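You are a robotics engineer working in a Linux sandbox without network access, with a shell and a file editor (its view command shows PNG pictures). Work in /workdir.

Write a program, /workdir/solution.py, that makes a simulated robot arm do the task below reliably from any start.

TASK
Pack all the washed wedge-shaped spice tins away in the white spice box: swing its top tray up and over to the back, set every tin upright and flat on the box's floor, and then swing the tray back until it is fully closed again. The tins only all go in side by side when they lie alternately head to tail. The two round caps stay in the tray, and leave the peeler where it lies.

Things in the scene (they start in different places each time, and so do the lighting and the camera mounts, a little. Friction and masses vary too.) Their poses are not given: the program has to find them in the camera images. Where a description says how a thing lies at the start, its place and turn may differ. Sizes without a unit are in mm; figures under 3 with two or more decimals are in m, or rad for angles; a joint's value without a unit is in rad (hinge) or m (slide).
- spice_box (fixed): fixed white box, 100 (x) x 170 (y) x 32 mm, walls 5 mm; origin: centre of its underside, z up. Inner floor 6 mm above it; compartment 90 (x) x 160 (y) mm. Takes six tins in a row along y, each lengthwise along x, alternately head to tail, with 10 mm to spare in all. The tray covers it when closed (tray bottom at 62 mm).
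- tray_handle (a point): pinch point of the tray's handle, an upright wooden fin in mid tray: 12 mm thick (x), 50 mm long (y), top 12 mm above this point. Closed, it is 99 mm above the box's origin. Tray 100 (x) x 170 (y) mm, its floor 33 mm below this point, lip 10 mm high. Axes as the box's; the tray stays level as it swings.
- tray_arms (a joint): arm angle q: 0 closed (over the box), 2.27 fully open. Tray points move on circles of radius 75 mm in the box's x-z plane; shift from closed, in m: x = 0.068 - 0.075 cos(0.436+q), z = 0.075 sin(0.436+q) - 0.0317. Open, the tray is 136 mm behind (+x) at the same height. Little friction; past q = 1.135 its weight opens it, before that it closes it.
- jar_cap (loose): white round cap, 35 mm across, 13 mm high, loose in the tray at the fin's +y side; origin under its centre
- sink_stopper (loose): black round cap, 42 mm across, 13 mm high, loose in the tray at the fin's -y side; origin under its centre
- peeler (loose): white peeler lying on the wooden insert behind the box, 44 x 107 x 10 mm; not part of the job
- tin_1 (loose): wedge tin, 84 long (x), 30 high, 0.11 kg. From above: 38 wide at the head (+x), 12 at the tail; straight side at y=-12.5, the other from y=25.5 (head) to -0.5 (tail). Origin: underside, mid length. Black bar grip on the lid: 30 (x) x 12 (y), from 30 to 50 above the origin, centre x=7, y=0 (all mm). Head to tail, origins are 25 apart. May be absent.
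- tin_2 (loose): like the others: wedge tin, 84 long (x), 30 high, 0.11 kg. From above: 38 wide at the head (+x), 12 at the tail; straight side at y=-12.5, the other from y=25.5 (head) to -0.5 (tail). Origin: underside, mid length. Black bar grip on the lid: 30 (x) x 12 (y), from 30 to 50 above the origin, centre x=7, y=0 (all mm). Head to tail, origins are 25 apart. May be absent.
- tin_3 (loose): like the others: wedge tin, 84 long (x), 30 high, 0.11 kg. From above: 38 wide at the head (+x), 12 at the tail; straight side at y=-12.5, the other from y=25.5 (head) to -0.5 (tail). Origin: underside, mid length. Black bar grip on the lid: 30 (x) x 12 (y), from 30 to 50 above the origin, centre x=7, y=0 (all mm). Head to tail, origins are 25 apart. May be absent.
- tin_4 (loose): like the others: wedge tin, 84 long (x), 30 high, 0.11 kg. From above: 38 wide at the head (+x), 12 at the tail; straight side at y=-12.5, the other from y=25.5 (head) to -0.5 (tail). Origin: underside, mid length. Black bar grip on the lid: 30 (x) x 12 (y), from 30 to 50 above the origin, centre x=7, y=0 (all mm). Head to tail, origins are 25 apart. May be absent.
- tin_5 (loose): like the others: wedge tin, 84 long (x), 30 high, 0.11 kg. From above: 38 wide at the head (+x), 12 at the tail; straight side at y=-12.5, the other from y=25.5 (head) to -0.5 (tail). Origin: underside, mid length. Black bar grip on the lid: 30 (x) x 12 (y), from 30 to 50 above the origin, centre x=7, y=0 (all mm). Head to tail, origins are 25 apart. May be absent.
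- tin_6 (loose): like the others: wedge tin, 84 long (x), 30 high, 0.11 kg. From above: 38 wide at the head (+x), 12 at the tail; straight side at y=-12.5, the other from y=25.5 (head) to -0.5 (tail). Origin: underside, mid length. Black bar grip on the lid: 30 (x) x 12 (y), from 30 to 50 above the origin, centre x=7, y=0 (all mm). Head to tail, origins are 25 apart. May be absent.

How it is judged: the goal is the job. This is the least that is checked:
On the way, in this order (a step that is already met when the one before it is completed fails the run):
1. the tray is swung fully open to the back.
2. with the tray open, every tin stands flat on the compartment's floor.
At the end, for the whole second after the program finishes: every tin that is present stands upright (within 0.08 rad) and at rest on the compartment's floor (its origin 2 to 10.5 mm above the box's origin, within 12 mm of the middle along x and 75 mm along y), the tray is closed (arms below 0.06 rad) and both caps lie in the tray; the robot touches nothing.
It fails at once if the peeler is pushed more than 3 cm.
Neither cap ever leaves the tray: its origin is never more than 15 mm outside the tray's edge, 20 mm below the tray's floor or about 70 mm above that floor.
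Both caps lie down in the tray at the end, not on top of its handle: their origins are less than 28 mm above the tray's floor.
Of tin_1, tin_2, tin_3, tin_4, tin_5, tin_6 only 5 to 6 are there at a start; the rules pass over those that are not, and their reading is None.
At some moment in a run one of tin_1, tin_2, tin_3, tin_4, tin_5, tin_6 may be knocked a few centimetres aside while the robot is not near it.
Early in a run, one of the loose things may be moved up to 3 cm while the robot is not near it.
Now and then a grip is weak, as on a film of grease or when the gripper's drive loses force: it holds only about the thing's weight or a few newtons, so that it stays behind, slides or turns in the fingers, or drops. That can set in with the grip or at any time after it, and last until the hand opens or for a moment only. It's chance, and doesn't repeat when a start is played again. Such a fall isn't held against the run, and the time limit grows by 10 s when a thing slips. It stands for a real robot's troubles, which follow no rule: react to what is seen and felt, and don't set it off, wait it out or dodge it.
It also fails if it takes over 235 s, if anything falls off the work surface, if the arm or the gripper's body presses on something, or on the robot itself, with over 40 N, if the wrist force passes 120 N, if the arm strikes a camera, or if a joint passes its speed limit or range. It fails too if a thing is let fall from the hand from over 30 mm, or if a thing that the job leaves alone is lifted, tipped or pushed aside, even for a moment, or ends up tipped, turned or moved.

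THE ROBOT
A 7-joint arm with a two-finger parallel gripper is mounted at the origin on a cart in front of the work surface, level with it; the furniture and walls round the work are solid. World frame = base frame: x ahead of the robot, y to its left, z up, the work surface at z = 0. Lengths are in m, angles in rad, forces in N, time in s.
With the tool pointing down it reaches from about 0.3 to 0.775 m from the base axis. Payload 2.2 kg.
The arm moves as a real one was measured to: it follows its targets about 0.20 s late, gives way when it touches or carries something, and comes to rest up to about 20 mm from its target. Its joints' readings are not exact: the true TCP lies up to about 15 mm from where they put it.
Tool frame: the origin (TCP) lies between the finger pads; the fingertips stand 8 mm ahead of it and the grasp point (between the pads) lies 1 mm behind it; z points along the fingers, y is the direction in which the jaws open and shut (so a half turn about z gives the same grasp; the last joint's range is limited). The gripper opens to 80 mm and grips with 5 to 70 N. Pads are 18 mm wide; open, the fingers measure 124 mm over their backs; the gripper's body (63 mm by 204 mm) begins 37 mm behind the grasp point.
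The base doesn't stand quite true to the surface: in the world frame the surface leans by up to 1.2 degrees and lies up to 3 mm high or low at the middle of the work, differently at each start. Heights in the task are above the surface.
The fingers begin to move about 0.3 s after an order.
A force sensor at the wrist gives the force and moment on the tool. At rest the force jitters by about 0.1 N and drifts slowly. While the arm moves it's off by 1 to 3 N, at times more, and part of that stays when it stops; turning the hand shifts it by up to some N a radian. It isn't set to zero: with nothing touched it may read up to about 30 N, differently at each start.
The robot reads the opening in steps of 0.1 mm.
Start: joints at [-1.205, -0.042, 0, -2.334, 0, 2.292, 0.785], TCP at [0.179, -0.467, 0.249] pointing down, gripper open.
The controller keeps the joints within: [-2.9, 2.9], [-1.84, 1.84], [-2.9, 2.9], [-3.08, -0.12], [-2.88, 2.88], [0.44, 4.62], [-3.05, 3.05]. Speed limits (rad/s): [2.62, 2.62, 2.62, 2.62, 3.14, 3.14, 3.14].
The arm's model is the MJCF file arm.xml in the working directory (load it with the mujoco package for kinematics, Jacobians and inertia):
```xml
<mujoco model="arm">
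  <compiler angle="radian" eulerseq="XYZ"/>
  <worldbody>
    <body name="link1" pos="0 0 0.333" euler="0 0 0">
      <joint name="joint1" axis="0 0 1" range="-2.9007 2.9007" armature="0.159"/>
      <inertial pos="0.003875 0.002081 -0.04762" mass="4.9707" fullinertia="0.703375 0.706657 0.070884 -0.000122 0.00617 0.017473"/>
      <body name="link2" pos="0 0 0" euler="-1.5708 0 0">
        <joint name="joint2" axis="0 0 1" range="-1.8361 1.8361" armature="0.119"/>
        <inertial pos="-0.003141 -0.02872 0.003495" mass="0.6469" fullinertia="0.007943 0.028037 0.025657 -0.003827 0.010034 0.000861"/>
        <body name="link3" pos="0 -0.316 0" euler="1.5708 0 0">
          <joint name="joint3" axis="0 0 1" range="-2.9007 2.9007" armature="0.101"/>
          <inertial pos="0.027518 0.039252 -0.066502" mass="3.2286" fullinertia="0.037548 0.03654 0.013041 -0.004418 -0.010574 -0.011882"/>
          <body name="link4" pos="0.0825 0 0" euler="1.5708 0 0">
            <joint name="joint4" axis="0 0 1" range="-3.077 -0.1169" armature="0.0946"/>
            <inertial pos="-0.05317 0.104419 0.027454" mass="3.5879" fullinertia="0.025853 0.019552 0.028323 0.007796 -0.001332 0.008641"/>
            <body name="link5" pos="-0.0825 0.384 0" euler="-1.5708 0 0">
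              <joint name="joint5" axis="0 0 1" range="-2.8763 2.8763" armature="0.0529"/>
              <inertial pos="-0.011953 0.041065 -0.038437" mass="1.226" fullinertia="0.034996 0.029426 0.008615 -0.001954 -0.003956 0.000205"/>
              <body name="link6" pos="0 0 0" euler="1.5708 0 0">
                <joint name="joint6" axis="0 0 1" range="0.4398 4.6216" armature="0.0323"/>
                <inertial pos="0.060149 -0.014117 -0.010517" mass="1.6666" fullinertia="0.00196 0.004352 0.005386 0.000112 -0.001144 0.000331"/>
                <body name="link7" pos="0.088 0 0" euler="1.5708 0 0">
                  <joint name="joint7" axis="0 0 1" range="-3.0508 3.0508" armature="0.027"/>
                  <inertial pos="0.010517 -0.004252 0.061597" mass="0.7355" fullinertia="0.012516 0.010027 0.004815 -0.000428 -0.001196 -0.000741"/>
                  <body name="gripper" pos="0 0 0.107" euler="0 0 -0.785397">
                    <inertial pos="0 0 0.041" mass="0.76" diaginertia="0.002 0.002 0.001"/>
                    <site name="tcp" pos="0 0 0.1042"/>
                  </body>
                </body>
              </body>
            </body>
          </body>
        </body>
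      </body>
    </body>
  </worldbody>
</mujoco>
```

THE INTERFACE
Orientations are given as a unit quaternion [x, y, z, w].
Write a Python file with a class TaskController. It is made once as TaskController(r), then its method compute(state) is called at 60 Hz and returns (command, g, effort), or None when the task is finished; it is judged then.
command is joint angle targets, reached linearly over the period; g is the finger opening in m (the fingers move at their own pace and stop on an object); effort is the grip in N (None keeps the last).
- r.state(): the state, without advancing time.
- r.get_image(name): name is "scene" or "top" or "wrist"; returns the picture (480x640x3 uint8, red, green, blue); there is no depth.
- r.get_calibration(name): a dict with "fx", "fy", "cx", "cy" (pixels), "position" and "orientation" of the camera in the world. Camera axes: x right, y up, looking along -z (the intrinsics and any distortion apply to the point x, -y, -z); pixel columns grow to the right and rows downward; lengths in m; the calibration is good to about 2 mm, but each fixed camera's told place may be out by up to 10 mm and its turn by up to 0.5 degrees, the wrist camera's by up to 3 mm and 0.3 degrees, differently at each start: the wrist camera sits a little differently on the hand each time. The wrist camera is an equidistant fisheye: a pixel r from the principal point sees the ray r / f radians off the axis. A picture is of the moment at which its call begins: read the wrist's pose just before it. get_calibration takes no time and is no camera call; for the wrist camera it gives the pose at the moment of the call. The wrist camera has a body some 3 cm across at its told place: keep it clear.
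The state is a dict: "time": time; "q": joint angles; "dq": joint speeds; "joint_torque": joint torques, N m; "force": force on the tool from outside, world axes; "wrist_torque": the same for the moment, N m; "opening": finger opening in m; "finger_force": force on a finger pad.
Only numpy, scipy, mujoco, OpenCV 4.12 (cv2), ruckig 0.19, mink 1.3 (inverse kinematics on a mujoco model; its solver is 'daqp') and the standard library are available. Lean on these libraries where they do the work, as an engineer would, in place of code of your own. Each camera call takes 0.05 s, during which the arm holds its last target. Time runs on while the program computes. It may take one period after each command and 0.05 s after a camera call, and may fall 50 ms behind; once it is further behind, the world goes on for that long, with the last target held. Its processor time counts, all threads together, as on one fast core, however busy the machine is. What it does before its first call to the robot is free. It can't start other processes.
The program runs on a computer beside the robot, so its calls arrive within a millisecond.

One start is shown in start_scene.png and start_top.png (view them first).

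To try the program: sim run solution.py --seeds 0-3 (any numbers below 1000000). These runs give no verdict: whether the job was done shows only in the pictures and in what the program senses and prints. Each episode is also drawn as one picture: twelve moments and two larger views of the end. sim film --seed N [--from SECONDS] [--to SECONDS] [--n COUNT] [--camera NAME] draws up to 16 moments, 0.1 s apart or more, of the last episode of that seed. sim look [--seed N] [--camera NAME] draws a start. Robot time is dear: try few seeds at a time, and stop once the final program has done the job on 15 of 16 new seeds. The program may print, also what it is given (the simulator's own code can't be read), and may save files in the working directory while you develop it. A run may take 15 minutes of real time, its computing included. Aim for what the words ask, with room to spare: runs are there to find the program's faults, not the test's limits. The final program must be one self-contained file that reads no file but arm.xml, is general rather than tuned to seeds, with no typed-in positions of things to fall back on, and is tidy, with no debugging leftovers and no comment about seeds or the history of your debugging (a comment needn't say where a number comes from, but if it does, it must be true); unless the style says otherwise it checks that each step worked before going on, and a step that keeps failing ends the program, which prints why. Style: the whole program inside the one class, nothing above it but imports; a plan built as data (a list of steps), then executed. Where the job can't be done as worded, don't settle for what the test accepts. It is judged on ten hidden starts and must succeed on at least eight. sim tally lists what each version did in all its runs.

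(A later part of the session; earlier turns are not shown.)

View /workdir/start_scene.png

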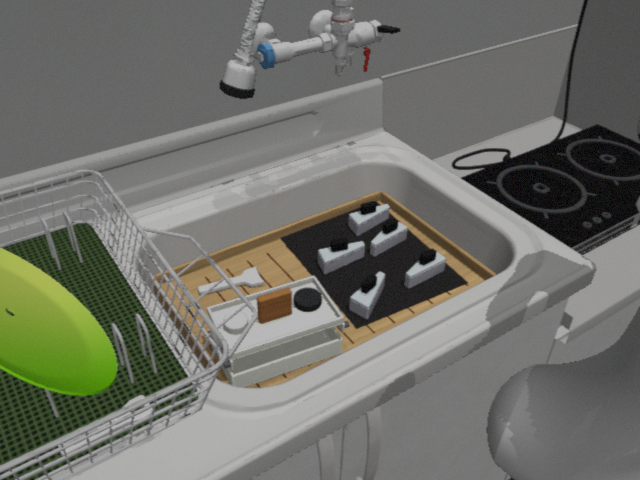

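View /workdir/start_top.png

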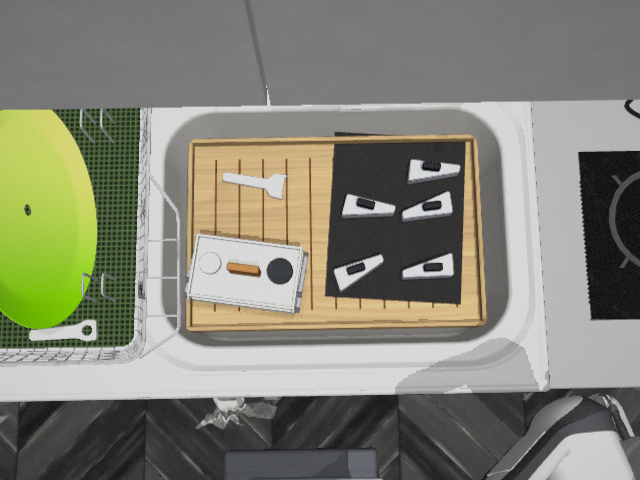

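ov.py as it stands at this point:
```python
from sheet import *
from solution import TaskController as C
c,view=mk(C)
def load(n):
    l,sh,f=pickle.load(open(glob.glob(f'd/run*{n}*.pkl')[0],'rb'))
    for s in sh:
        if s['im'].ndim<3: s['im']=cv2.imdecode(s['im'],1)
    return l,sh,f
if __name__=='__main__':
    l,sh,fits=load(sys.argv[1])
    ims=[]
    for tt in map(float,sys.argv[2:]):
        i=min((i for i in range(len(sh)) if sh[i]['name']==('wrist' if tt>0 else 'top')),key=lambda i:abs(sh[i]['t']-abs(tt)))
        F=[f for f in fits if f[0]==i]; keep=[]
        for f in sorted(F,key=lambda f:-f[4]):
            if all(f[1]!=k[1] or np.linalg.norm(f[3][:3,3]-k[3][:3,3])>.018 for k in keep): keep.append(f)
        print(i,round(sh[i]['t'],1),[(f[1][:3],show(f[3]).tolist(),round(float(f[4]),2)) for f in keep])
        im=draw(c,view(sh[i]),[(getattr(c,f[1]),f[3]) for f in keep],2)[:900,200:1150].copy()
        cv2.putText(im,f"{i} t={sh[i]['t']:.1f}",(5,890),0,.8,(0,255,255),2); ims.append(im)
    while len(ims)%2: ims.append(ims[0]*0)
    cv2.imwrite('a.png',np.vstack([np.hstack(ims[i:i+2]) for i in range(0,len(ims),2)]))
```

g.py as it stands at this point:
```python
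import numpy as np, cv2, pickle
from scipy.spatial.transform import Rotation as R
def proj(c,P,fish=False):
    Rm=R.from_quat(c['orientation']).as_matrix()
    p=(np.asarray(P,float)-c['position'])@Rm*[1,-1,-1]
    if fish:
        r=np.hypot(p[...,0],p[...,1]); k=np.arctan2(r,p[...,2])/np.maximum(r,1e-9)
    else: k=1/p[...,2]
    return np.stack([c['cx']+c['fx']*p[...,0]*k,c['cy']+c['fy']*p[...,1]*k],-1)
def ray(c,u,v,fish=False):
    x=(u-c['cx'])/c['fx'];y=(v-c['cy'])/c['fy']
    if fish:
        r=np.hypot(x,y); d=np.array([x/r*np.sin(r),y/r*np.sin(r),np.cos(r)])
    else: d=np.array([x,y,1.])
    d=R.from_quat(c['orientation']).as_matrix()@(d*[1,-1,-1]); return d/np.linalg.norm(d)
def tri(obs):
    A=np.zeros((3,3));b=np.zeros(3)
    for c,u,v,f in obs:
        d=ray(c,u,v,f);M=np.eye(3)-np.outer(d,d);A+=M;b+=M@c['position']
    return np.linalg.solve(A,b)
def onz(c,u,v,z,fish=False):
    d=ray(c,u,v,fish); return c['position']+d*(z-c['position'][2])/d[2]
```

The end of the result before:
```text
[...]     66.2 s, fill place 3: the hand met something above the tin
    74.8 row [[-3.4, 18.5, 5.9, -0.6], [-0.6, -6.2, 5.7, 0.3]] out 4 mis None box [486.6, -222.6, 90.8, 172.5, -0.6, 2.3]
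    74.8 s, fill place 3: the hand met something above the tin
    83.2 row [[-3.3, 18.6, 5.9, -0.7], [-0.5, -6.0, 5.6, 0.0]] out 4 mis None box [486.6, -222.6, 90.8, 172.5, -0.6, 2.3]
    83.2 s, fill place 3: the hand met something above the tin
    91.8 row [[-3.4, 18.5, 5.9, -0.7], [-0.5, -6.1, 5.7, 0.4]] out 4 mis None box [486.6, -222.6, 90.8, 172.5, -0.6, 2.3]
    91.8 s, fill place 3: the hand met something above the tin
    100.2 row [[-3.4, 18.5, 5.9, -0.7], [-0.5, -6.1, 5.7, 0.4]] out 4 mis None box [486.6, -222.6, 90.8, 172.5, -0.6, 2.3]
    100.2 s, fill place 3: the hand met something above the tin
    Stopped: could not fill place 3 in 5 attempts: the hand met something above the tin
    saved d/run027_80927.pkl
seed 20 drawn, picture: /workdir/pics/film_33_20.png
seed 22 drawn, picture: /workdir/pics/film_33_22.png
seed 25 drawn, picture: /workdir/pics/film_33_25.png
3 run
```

```bash
cd /workdir; python - <<'E'
from ov import *
for n in ('30998','87314','80927','22415','64427'):
    l,sh,fits=load(n); o=[]
    for f in fits:
        if f[1]=='box_shape' and sh[f[0]+1]['name']!='top' and f[0]+1<len(sh): o.append('%d:(%.1f %.1f %.1f q%.2f)'%(sh[f[0]]['t'],*(np.linalg.inv(f[2])@f[3])[:3,3]*1000,f[4]))
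    print(n,*o)
l,sh,fits=load('80927')
for x in l:
    if 61.4<x[0]['time']<62.8 and round(x[0]['time']*60)%3==0: print(round(x[0]['time'],2),x[1][:4],x[0]['force'].round(1),x[0]['wrist_torque'].round(2))
E
python ov.py 80927 60 61.2 >/dev/null;  cp a.png b.png; python ov.py 30998 49.3 50.2; python -c "
import cv2,numpy as np
cv2.imwrite('a.png',np.vstack([cv2.imread('b.png'),cv2.imread('a.png')]))"
```

View /workdir/a.png

```text
30998 25:(-1.3 -2.5 0.1 q0.71) 25:(-0.3 -0.9 -0.0 q0.78) 49:(-2.4 1.7 0.2 q0.51) 50:(-0.1 -0.5 0.4 q0.49) 75:(-1.8 -0.6 0.5 q0.41) 75:(-0.5 2.0 0.2 q0.52) 99:(-2.1 1.4 0.3 q0.54) 100:(-0.3 -0.7 0.3 q0.58) 129:(-1.8 -2.5 0.4 q0.73) 129:(-0.5 -0.6 0.3 q0.60)
87314 25:(-1.0 -1.4 0.4 q0.77) 26:(-0.3 -0.5 0.4 q0.73) 39:(-2.0 -1.7 0.5 q0.75) 40:(-0.2 -0.5 0.5 q0.78) 55:(-1.8 -1.4 0.5 q0.82) 56:(-0.2 -0.5 0.4 q0.80) 79:(-2.1 -1.9 0.6 q0.73) 80:(-0.1 -0.6 0.5 q0.79) 109:(-1.8 -1.2 0.4 q0.81) 110:(-0.3 -0.6 0.4 q0.81) 132:(-3.3 -1.8 0.5 q0.80) 133:(0.1 -0.4 0.1 q0.79)
80927 24:(-0.8 -1.9 0.2 q0.80) 26:(-0.2 -0.5 0.2 q0.74) 50:(-2.0 -2.2 0.5 q0.74) 51:(-0.2 -0.6 0.3 q0.76)
22415 24:(0.1 -2.0 -0.3 q0.69) 25:(-0.1 0.8 -0.2 q0.69) 38:(-1.3 1.9 -0.4 q0.74) 38:(-0.0 0.9 -0.5 q0.78) 63:(-1.2 2.5 -0.3 q0.79) 64:(-0.1 0.8 -0.4 q0.81) 79:(-1.4 1.8 -0.3 q0.75) 80:(-0.0 0.8 -0.4 q0.82) 97:(-1.4 2.3 -0.2 q0.87) 98:(0.1 0.8 -0.3 q0.83) 123:(-1.7 1.8 -0.3 q0.76) 124:(-0.2 0.8 -0.4 q0.76)
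64427 22:(-0.4 2.3 -0.3 q0.89) 23:(0.0 0.4 -0.4 q0.94) 42:(-1.2 1.5 -0.4 q0.76) 43:(-0.0 0.9 -0.6 q0.77) 57:(-1.6 1.9 -0.3 q0.73) 58:(0.1 0.7 -0.4 q0.72) 75:(-1.3 1.6 -0.4 q0.82) 75:(0.1 0.8 -0.5 q0.80) 92:(-1.6 -0.2 -0.2 q0.40) 92:(-1.5 2.5 -0.3 q0.72) 108:(-1.7 1.4 -0.2 q0.72) 109:(-0.2 0.9 -0.3 q0.71)
61.45 [0.6782 0.0314 0.1452 1.0583] [  1.4 -11.5   1.2] [-0.28  0.32 -0.05]
61.5 [0.6783 0.0316 0.1445 1.0583] [  1.3 -11.7   1.5] [-0.28  0.31 -0.06]
61.55 [0.6784 0.0319 0.1435 1.0583] [  1.2 -11.7   1.3] [-0.26  0.35 -0.06]
61.6 [0.6785 0.0321 0.1425 1.0583] [  1.4 -11.3   0.7] [-0.25  0.37 -0.04]
61.65 [0.6786 0.0324 0.1415 1.0583] [  1.3 -11.3   1. ] [-0.24  0.35 -0.05]
61.7 [0.6787 0.0327 0.1405 1.0583] [  1.5 -11.7   0.8] [-0.31  0.35 -0.06]
61.75 [0.6789 0.0329 0.1395 1.0583] [  1.7 -11.3   0.8] [-0.25  0.35 -0.04]
61.8 [0.679  0.0332 0.1385 1.0583] [  1.2 -11.5   0.7] [-0.28  0.36 -0.05]
61.85 [0.6791 0.0334 0.1375 1.0583] [ -1.1 -10.9   3.9] [-0.21  0.37  0.03]
61.9 [0.6785 0.0324 0.1393 1.0574] [ -1.6 -12.2   3.7] [-0.33  0.57 -0.08]
61.95 [0.6784 0.0321 0.1399 1.0574] [ -1.5 -12.2   4.1] [-0.4   0.5  -0.15]
62.0 [0.678  0.0316 0.1414 1.0574] [  1.1 -11.5   1.2] [-0.26  0.4  -0.04]
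62.05 [0.6774 0.0304 0.1445 1.0574] [  1.4 -11.2   0.2] [-0.27  0.4  -0.03]
62.1 [0.6763 0.0286 0.1493 1.0574] [  1.6 -10.9  -0.3] [-0.27  0.37 -0.03]
62.15 [0.6749 0.0262 0.1559 1.0574] [  2.  -10.2  -0.4] [-0.27  0.36 -0.03]
62.2 [0.6732 0.0232 0.1638 1.0574] [  2.  -11.   -0.3] [-0.26  0.34 -0.05]
62.25 [0.6713 0.0199 0.1726 1.0574] [  2.1 -10.8  -0.1] [-0.26  0.35 -0.04]
62.3 [0.6692 0.0165 0.1819 1.0574] [  1.8 -11.2   0.1] [-0.26  0.36 -0.05]
62.35 [0.6673 0.0131 0.191  1.0574] [  1.7 -11.3   1.2] [-0.26  0.36 -0.04]
62.4 [0.6654 0.0099 0.1995 1.0574] [  1.2 -11.9   0.6] [-0.27  0.35 -0.04]
62.45 [0.6638 0.0071 0.207  1.0574] [  1.6 -11.3   1.5] [-0.27  0.36 -0.05]
62.5 [0.6625 0.0049 0.2128 1.0574] [  2.  -11.3   1.8] [-0.28  0.35 -0.05]
62.55 [0.6616 0.0034 0.2169 1.0574] [  1.6 -11.9   2.4] [-0.26  0.36 -0.05]
62.6 [0.6611 0.0025 0.2194 1.0574] [  1.1 -11.4   1.8] [-0.27  0.35 -0.05]
62.65 [0.6609 0.0021 0.2205 1.0574] [  1.1 -11.7   1.7] [-0.27  0.36 -0.03]
62.7 [0.6608 0.002  0.2208 1.0574] [  1.5 -11.5   1.9] [-0.27  0.37 -0.05]
62.75 [0.6608 0.002  0.2208 1.0574] [  1.5 -11.4   1.3] [-0.26  0.37 -0.04]
25 49.3 [('tin', [477.1, -141.7, 147.0, -179.0, 0.7, 1.8], 0.7), ('box', [480.4, -189.0, 90.8, -178.7, 0.6, 2.4], 0.51)]
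26 50.1 [('tin', [478.8, -144.1, 129.2, -178.7, 0.6, 2.2], 0.66), ('box', [480.5, -188.5, 91.2, -178.8, 0.6, 2.4], 0.49)]
```

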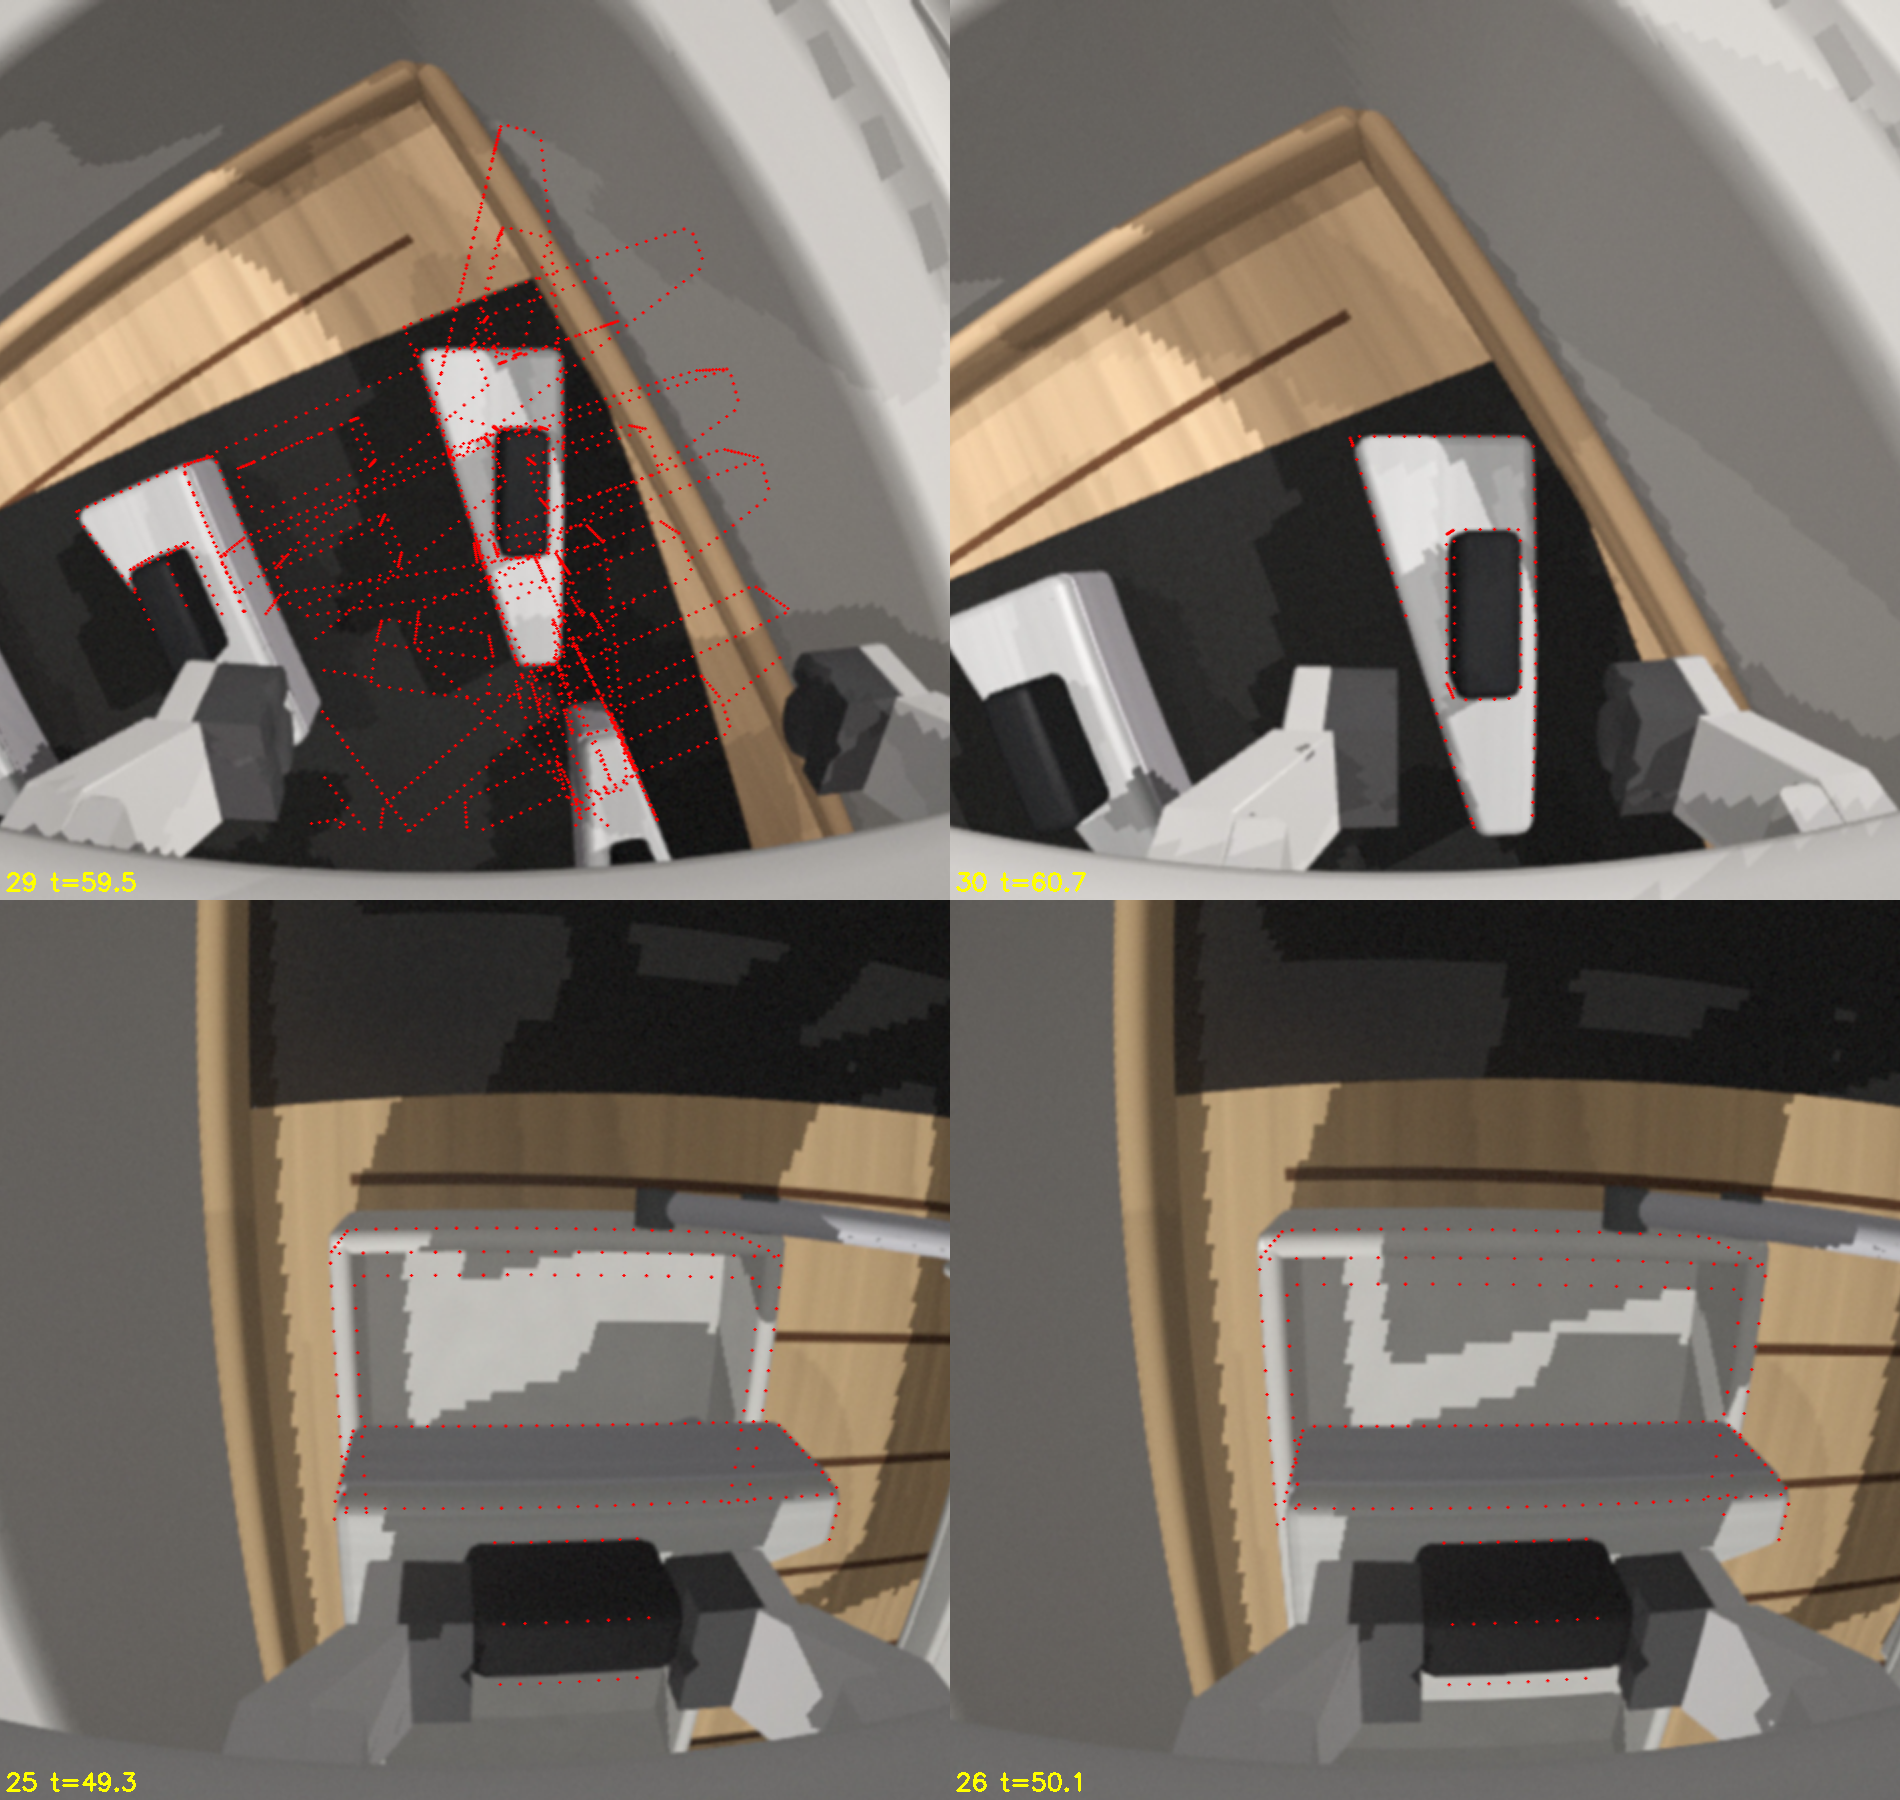

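```bash
cd /workdir; cat > x6.py <<'E'

Base2=TaskController
class TaskController(Base2):
    def touch(s,x,y,z0=.195,z1=.13):
        yield from s.move([x,y,z0,0,0,0]); yield from s.settle(); f=s.state['force'].copy()
        hit=yield from s.move([x,y,z1,0,0,0],.025,stop=s.force_guard(3.5))
        print('touch',hit,(s.tool()[:3,3]-[0,0,.008+s.box[2,3]]).round(4),(s.state['force']-f).round(1))
        yield from s.move([x,y,.205,0,0,0],blend=.01)
    def execute(s):
        yield from s.survey(); yield from s.measure_box(); print(show(s.box),s.top_shift); s.opening=0
        yield from s.move([.45,-.15,.26,0,0,0])
        for p in ((.378,-.15),(.39,-.15),(.402,-.15),(.39,-.33),(.405,-.315),(.43,-.345)): yield from s.touch(*p)
E
cat solution.py wrap.py x6.py > p6.py; sim run p6.py --seeds 3 | cut -c1-200; python - <<'E'
from ov import *
from g import proj
ims=[]
for n in ('88143','96331','11675','55295'):
    l,sh,f=load(n)
    X,Y=np.meshgrid(np.arange(.8,.3,-.0007),np.arange(.25,-.42,-.0007),indexing='ij')
    im=cv2.remap(sh[0]['im'],proj(sh[0]['c'],np.stack([X,Y,X*0+.172],-1)).astype('f4'),None,1)[...,::-1].copy()
    cv2.rectangle(im,(int((.25-.21)/.0007),int((.8-.765)/.0007)),(int((.25+.375)/.0007),int((.8-.375)/.0007)),(0,0,255)); ims.append(im)
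cv2.imwrite('a.png',np.vstack([np.hstack(ims[:2]),np.hstack(ims[2:])]))
E
```

View /workdir/a.png

```text
seed 3: ran (31.37 s, 0.55 s of it while the program computed)
  peaks (forces smoothed over 0.04 s; joint_speed as a share of its limit): {'wrist_N': 8.32, 'joint_speed': 0.51}
  printed:
    [479.4, 29.0, 84.2, 5.8, -0.9, -3.1] [0.0049 0.     0.    ]
    touch False [ 0.3797 -0.1506  0.0397] [1.8 0.  2.3]
    touch False [ 0.39   -0.1501  0.0382] [ 0.3  0.1 -0.4]
    touch False [ 0.4021 -0.15    0.0382] [ 0.1  0.1 -0.1]
    touch True [ 0.39   -0.33    0.0394] [-2.7  1.1  7.4]
    touch True [ 0.4049 -0.3152  0.0399] [-0.8  0.1  5.9]
    touch True [ 0.4301 -0.3448  0.0691] [-0.4  2.4  3.6]
    saved d/run030_68132.pkl
seed 3 drawn, picture: /workdir/pics/film_34_3.png
1 run
```

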